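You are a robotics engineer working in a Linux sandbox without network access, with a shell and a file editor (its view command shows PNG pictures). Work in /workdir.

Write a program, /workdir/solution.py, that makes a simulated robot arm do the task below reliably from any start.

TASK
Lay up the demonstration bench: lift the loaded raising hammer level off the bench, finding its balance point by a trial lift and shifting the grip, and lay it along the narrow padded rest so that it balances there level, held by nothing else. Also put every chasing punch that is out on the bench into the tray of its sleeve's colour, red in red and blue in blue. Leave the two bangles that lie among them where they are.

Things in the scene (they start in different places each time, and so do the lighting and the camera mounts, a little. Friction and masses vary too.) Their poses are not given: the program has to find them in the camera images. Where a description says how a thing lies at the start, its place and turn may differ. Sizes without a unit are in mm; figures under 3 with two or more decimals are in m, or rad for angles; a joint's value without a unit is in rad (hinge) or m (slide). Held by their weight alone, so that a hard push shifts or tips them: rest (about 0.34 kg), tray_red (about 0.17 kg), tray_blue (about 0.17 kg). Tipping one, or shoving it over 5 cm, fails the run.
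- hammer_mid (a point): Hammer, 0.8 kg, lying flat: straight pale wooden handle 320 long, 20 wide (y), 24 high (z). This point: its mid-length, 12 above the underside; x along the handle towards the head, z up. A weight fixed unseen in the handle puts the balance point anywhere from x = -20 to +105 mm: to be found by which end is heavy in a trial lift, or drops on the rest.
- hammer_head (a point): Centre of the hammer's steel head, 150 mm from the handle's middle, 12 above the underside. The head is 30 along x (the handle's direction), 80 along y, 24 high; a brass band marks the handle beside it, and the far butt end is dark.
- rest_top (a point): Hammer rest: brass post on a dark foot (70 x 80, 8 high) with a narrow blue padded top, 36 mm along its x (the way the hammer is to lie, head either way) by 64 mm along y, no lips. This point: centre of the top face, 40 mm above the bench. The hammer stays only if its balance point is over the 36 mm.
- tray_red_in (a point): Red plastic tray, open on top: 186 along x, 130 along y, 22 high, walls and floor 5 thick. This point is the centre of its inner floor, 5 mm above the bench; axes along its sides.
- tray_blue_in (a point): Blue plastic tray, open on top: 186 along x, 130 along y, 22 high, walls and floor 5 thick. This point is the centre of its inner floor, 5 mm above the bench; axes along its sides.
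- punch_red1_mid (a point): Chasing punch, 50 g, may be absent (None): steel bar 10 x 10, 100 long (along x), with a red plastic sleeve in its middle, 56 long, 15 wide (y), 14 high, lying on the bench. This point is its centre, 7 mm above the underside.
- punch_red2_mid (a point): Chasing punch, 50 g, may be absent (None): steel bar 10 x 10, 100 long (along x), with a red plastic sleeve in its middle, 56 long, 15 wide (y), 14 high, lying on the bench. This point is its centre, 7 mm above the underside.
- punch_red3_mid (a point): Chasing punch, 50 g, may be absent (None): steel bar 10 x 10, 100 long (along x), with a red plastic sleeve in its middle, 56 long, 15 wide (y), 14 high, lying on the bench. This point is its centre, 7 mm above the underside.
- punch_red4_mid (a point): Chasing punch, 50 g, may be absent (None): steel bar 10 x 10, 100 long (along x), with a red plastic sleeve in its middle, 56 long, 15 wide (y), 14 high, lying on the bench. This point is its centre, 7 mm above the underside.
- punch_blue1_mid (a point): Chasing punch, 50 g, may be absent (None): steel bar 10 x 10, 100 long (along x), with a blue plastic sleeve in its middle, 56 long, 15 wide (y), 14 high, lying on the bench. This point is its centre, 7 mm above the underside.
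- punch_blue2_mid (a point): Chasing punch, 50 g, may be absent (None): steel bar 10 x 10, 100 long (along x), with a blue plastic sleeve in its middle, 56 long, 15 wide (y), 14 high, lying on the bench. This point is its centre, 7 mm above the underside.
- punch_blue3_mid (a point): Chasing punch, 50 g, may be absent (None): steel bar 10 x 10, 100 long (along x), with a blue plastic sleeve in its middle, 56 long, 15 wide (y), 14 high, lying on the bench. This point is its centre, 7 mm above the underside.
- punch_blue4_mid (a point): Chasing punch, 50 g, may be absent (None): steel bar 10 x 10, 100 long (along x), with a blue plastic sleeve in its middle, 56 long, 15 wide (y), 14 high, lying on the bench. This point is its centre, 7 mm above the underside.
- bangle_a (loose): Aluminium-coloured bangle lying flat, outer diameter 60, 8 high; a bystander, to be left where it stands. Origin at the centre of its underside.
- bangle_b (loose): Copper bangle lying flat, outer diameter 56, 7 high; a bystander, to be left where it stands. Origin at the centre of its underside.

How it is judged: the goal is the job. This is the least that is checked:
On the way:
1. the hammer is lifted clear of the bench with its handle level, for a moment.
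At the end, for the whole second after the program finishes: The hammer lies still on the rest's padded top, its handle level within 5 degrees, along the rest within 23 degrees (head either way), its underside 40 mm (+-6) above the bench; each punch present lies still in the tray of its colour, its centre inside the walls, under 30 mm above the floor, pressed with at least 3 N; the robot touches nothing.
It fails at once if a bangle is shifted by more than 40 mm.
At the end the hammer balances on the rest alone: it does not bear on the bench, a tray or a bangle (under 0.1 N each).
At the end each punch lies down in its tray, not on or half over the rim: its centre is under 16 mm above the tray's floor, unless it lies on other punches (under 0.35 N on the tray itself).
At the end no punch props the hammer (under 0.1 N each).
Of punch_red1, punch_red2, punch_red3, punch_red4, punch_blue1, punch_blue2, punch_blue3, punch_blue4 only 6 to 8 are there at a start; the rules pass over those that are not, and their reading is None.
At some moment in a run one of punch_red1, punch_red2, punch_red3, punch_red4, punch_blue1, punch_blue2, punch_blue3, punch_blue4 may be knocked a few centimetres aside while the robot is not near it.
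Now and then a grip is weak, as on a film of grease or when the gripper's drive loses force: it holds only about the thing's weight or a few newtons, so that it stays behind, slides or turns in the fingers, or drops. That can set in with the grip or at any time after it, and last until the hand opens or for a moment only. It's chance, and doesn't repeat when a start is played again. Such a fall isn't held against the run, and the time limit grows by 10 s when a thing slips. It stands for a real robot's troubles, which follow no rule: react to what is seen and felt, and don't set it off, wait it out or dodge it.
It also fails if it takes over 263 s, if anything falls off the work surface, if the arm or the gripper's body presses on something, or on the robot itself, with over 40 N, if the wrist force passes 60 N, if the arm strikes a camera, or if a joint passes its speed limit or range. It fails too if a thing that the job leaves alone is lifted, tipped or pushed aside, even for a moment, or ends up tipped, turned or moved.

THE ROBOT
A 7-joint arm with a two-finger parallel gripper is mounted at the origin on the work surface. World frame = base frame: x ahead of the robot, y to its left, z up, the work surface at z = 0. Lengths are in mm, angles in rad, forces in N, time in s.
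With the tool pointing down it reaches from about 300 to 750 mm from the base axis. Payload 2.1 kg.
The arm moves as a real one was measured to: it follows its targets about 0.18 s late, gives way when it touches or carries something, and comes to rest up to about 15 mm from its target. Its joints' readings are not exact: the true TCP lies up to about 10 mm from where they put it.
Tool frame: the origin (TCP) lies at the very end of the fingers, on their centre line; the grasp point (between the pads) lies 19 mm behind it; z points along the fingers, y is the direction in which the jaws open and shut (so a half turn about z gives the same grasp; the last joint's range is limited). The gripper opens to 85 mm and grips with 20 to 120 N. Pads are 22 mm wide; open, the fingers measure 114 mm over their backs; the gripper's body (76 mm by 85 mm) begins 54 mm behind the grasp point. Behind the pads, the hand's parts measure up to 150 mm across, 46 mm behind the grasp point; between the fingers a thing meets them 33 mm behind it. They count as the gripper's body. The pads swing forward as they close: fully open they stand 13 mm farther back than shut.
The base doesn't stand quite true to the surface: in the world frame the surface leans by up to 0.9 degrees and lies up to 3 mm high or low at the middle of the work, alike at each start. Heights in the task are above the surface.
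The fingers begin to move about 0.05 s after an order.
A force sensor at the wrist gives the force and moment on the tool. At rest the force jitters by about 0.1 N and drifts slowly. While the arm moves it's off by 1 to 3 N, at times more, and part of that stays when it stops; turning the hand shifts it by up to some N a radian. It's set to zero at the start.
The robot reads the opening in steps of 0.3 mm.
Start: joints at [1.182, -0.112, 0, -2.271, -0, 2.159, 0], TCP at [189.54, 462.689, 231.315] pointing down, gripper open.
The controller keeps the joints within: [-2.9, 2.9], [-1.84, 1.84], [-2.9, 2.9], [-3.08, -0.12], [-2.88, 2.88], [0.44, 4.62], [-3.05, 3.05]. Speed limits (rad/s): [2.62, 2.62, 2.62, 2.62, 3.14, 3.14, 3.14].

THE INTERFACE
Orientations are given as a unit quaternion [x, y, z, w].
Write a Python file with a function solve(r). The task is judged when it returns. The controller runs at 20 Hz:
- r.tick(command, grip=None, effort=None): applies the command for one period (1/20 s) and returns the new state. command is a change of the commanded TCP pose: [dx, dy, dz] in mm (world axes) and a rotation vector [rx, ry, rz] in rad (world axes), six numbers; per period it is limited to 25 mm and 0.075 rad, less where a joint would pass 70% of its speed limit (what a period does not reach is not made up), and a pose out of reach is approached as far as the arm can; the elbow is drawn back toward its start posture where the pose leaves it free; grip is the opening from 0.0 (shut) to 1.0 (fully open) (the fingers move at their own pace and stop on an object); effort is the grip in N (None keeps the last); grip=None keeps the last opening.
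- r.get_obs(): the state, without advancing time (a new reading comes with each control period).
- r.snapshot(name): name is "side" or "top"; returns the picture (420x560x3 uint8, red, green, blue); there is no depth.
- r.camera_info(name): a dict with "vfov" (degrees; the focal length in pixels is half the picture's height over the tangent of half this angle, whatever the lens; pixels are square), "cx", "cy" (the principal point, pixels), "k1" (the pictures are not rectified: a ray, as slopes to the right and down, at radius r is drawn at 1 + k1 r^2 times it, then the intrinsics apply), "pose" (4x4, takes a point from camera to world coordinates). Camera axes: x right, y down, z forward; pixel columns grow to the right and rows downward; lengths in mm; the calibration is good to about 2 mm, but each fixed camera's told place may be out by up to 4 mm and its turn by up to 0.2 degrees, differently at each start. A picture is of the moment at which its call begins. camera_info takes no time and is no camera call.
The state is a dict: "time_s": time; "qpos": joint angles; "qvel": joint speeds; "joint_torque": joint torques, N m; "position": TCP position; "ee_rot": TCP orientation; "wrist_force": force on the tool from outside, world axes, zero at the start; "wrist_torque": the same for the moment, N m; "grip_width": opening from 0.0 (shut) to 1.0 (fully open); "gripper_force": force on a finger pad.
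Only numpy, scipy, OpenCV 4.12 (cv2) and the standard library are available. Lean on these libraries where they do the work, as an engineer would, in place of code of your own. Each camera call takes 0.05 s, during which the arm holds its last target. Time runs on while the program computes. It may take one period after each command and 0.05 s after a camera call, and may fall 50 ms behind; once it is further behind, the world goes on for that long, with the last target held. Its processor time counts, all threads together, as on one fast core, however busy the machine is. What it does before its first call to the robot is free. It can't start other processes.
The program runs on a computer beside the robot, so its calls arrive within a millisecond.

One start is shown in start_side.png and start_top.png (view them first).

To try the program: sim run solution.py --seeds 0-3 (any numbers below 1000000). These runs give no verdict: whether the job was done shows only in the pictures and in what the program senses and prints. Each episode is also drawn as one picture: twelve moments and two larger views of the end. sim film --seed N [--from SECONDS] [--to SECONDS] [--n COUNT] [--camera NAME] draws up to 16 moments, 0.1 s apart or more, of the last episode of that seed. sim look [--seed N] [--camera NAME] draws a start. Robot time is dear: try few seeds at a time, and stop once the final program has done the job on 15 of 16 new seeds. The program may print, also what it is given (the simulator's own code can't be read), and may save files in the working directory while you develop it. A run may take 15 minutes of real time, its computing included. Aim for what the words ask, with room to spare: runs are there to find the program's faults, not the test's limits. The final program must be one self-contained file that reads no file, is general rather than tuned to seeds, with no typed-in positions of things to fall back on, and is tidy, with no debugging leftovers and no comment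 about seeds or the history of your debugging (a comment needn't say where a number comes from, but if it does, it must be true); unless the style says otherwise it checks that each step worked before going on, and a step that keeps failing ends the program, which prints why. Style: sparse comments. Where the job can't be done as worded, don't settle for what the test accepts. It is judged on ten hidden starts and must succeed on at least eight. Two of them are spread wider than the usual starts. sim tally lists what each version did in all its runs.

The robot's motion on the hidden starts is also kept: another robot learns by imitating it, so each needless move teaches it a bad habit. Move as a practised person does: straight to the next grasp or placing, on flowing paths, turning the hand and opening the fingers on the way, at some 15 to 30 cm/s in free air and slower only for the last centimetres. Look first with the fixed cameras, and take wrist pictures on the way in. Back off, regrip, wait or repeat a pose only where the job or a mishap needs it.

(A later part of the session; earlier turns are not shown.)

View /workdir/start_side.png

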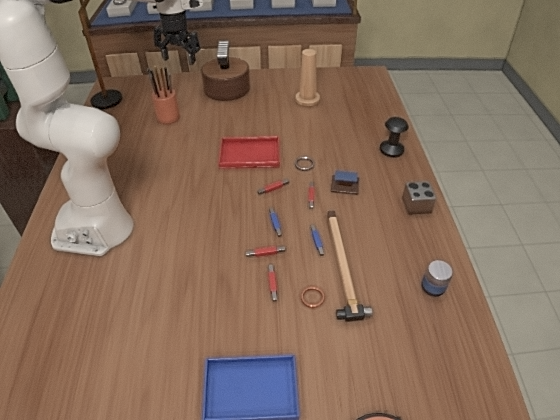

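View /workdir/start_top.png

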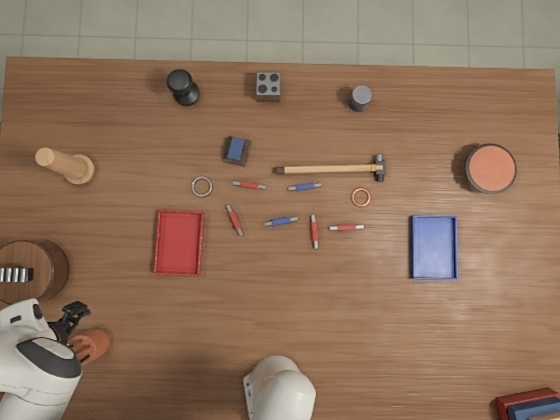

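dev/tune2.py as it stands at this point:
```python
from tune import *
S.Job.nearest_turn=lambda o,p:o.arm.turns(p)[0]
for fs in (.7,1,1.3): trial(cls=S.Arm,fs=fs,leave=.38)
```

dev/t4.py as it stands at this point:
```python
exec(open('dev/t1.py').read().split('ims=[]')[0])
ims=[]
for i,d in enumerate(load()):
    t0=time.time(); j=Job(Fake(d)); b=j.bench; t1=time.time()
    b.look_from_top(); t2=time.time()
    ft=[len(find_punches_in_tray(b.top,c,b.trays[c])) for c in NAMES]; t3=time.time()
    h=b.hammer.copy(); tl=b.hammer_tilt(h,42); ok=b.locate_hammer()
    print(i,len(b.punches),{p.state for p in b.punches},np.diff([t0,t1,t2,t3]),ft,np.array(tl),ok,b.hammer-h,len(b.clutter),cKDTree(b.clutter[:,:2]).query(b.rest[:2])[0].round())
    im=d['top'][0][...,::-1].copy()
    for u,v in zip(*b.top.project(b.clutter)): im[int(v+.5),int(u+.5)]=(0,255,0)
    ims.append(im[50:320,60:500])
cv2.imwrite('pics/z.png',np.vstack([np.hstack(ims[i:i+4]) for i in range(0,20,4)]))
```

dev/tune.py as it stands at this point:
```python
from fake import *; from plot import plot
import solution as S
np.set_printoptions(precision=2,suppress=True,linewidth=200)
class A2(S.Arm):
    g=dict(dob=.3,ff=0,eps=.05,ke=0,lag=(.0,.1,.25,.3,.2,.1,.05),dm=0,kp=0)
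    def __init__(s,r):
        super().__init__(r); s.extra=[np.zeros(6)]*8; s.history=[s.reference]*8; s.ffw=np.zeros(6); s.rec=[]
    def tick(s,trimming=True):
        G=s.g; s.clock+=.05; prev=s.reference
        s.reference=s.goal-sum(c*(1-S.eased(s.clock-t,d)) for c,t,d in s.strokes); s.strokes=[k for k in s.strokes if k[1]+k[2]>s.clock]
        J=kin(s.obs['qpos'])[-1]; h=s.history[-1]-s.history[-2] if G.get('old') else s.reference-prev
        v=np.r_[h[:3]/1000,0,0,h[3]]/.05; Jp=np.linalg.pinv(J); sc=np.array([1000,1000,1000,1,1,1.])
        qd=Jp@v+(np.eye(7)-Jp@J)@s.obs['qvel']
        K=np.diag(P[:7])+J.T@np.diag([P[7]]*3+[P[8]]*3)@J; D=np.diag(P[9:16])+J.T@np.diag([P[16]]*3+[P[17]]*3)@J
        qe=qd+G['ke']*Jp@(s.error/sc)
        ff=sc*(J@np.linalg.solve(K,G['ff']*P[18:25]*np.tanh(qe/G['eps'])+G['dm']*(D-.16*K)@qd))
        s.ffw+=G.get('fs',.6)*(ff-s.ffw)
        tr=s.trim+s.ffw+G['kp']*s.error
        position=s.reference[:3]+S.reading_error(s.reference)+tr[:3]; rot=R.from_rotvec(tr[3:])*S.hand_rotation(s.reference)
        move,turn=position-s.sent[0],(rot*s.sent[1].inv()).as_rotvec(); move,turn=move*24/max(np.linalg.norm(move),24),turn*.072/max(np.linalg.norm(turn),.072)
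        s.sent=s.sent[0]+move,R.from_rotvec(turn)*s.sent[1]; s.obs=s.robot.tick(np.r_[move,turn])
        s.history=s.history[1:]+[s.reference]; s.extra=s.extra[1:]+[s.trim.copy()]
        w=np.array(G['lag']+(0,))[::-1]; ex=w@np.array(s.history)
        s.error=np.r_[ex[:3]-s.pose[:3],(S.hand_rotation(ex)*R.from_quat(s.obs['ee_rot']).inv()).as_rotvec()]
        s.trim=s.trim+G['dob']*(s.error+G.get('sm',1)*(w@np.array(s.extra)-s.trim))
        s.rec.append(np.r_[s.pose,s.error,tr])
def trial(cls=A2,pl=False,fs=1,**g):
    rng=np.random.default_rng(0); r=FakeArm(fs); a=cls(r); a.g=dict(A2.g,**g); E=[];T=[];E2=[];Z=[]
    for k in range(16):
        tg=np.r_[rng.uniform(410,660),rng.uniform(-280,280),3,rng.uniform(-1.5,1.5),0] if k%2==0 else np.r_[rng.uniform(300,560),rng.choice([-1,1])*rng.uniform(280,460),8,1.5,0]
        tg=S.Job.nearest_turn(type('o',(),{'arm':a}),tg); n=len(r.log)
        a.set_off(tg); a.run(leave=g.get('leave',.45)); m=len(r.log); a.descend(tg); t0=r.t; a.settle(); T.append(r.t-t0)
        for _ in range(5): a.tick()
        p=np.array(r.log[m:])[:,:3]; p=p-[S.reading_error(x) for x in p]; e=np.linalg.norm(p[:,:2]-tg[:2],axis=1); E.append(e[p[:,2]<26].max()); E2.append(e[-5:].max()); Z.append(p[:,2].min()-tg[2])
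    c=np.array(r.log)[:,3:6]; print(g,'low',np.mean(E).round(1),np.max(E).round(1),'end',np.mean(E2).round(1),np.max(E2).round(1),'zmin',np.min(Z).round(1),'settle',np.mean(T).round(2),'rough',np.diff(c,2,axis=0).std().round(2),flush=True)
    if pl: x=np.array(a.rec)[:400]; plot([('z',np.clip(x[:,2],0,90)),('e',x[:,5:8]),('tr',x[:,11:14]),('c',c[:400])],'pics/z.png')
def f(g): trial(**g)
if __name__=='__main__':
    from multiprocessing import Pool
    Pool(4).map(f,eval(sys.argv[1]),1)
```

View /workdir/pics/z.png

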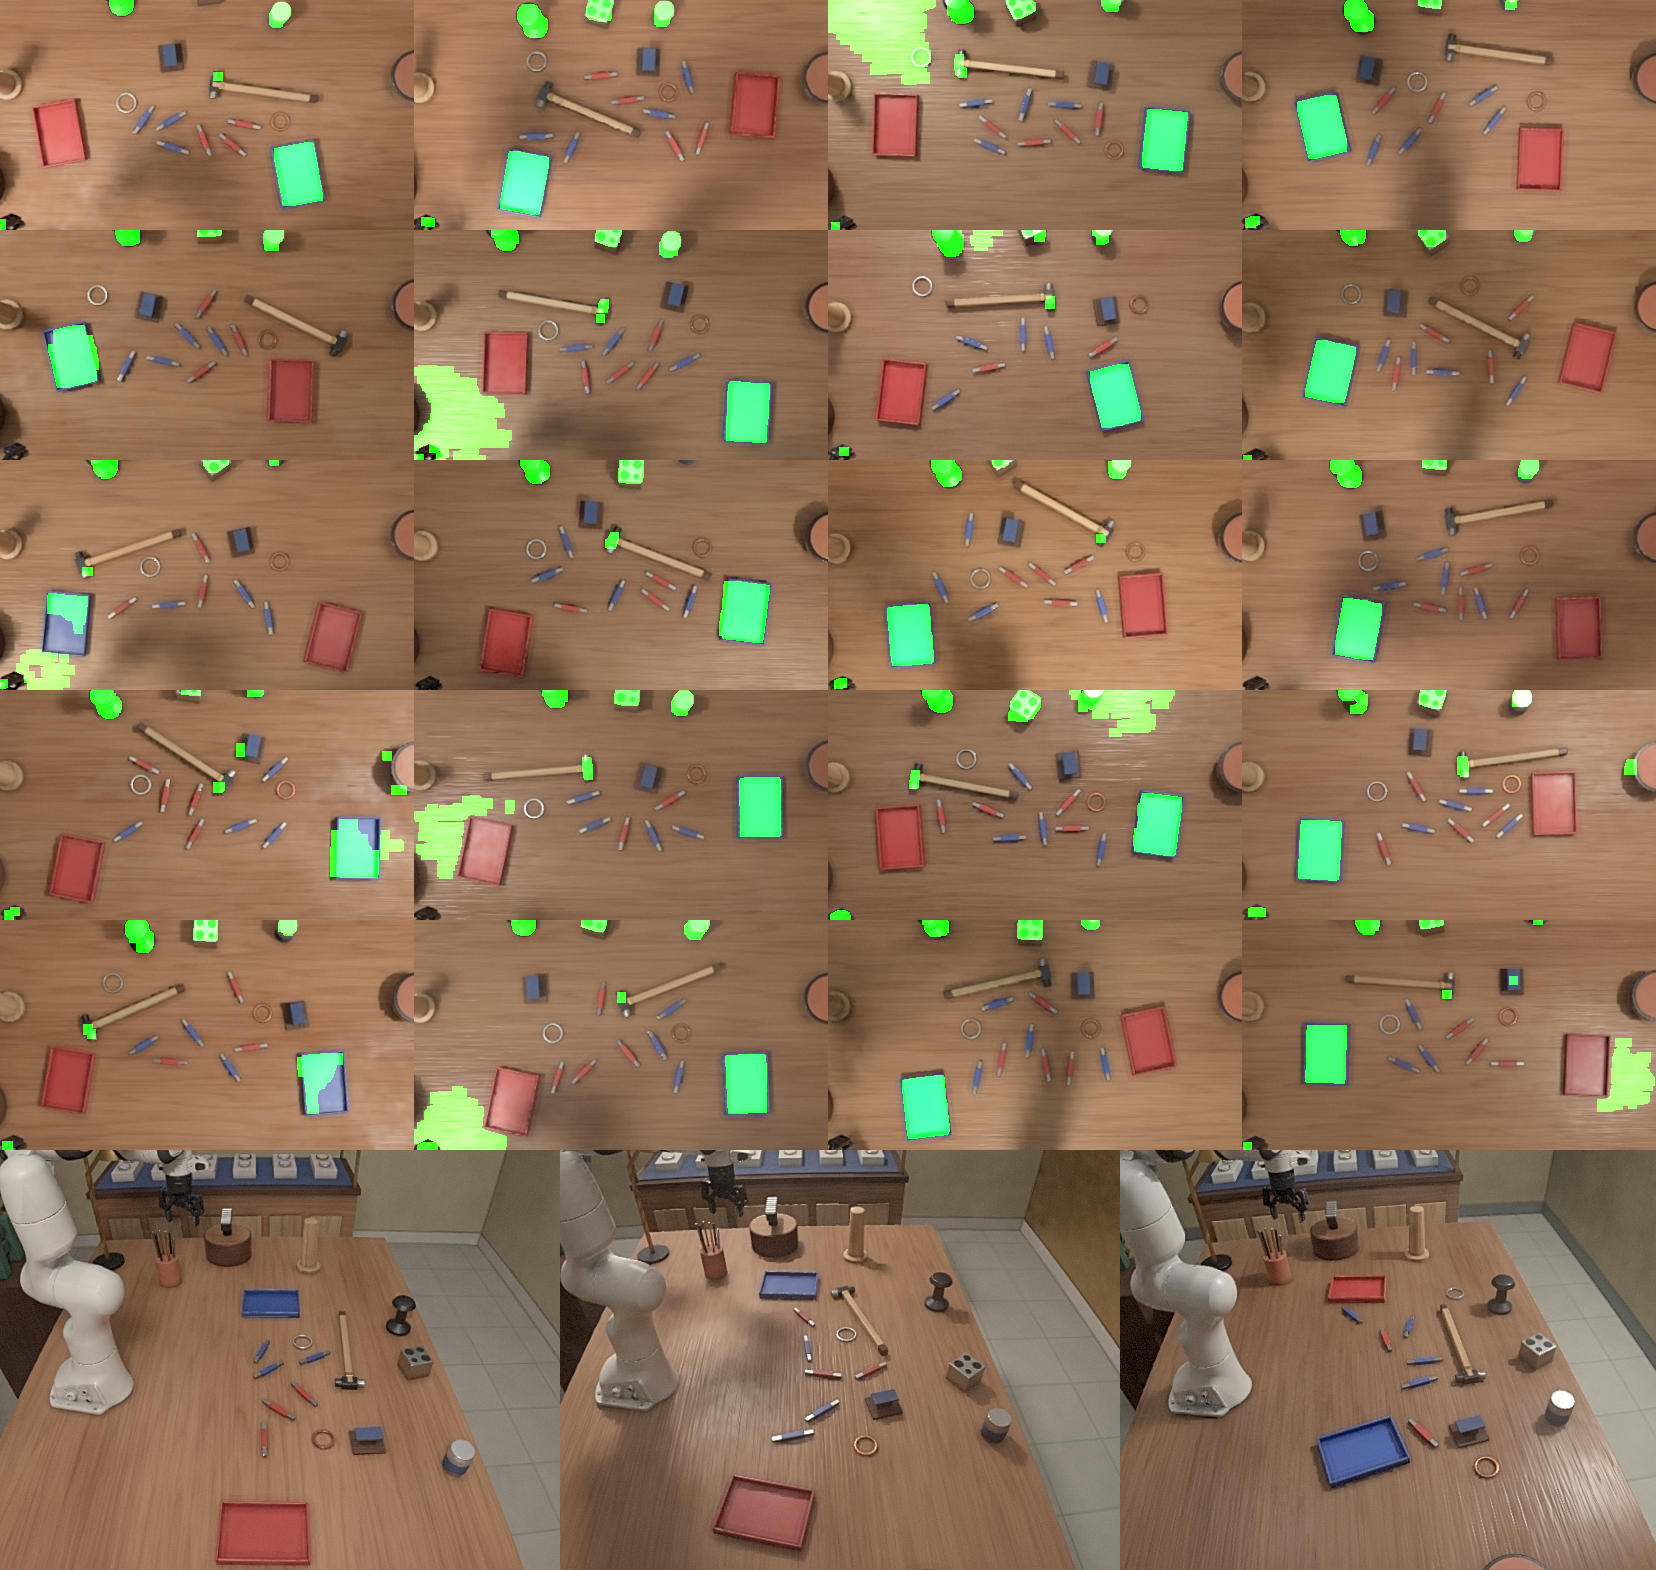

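```bash
cd /workdir; sed -i 's/\[0\].round())$/[0]\/\/1)/' dev/t4.py; sed -i 's/a.set_off(tg)/a.set_off(tg,80)/' dev/tune.py; OMP_NUM_THREADS=1 python3 dev/t4.py; OMP_NUM_THREADS=1 python3 dev/tune2.py
```

View /workdir/pics/z.png

```text
0 6 {'out'} [0.8  0.06 0.06] [0, 1] [0.   1.29] True [0.  0.7 0.  0.  0. ] 214 196.0
1 8 {'out'} [0.45 0.06 0.05] [0, 4] [0.   1.44] True [1.14 0.65 0.   0.   0.  ] 706 112.0
2 8 {'out'} [0.4  0.07 0.06] [0, 4] [0.   1.21] True [-0.03  0.04  0.   -0.01  0.  ] 156 294.0
3 6 {'out'} [0.37 0.05 0.06] [0, 6] [0.   1.16] True [ 2.81  0.5   0.   -0.01  0.  ] 530 122.0
4 7 {'out'} [0.39 0.07 0.03] [0, 1] [0.  1.3] True [ 1.19  0.29  0.   -0.    0.  ] 286 202.0
5 7 {'out'} [0.38 0.07 0.06] [0, 3] [0.  1.3] True [-0.96 -1.03  0.   -0.    0.  ] 297 123.0
6 6 {'out'} [0.39 0.05 0.06] [0, 0] [0.   1.15] True [ 0.01 -0.68  0.    0.    0.  ] 87 486.0
7 8 {'out'} [0.4  0.07 0.04] [0, 3] [0.   1.21] True [ 0.82  0.6   0.   -0.    0.  ] 150 209.0
8 6 {'out'} [0.37 0.07 0.04] [0, 2] [0.   0.89] True [-0.23  0.24  0.    0.01  0.  ] 334 232.0
9 7 {'out'} [0.42 0.06 0.04] [0, 3] [0.   1.24] True [ 1.59  0.29  0.   -0.01  0.  ] 301 148.0
10 8 {'out'} [0.38 0.07 0.05] [0, 4] [0.  1.3] True [ 3.53  1.48  0.   -0.01  0.  ] 432 207.0
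11 8 {'out'} [0.38 0.06 0.04] [0, 2] [0.   1.17] True [ 0.96 -1.16  0.   -0.    0.  ] 351 142.0
12 8 {'out'} [0.4  0.08 0.03] [0, 1] [0.   1.17] True [1.49 0.82 0.   0.01 0.  ] 500 162.0
13 6 {'out'} [0.35 0.06 0.05] [0, 0] [0.   1.02] True [-0.56  0.11  0.   -0.    0.  ] 80 237.0
14 8 {'out'} [0.42 0.06 0.07] [2, 5] [0.   1.42] True [ 0.27  0.63  0.   -0.    0.  ] 299 232.0
15 8 {'out'} [0.42 0.06 0.04] [0, 0] [0.  1.3] True [-0.01 -0.17  0.   -0.01  0.  ] 143 126.0
16 6 {'out'} [0.28 0.04 0.03] [0, 0] [0.   0.99] True [ 0.05  1.08  0.   -0.01  0.  ] 535 364.0
17 7 {'out'} [0.29 0.04 0.04] [1, 0] [0.  1.1] True [0.19 0.43 0.   0.   0.  ] 121 178.0
18 8 {'out'} [0.31 0.07 0.06] [0, 8] [0.   1.09] True [-0.99  0.59  0.   -0.    0.  ] 404 177.0
19 6 {'out'} [0.35 0.06 0.04] [0, 0] [0.   0.83] True [1.34 0.75 0.   0.01 0.  ] 87 285.0
{'leave': 0.38} low 3.2 4.0 end 0.9 1.4 zmin -1.0 settle 0.23 rough 0.43
{'leave': 0.38} low 3.4 4.3 end 1.1 2.0 zmin -0.7 settle 0.24 rough 0.43
{'leave': 0.38} low 3.6 5.0 end 1.2 1.9 zmin -0.5 settle 0.32 rough 0.44
```

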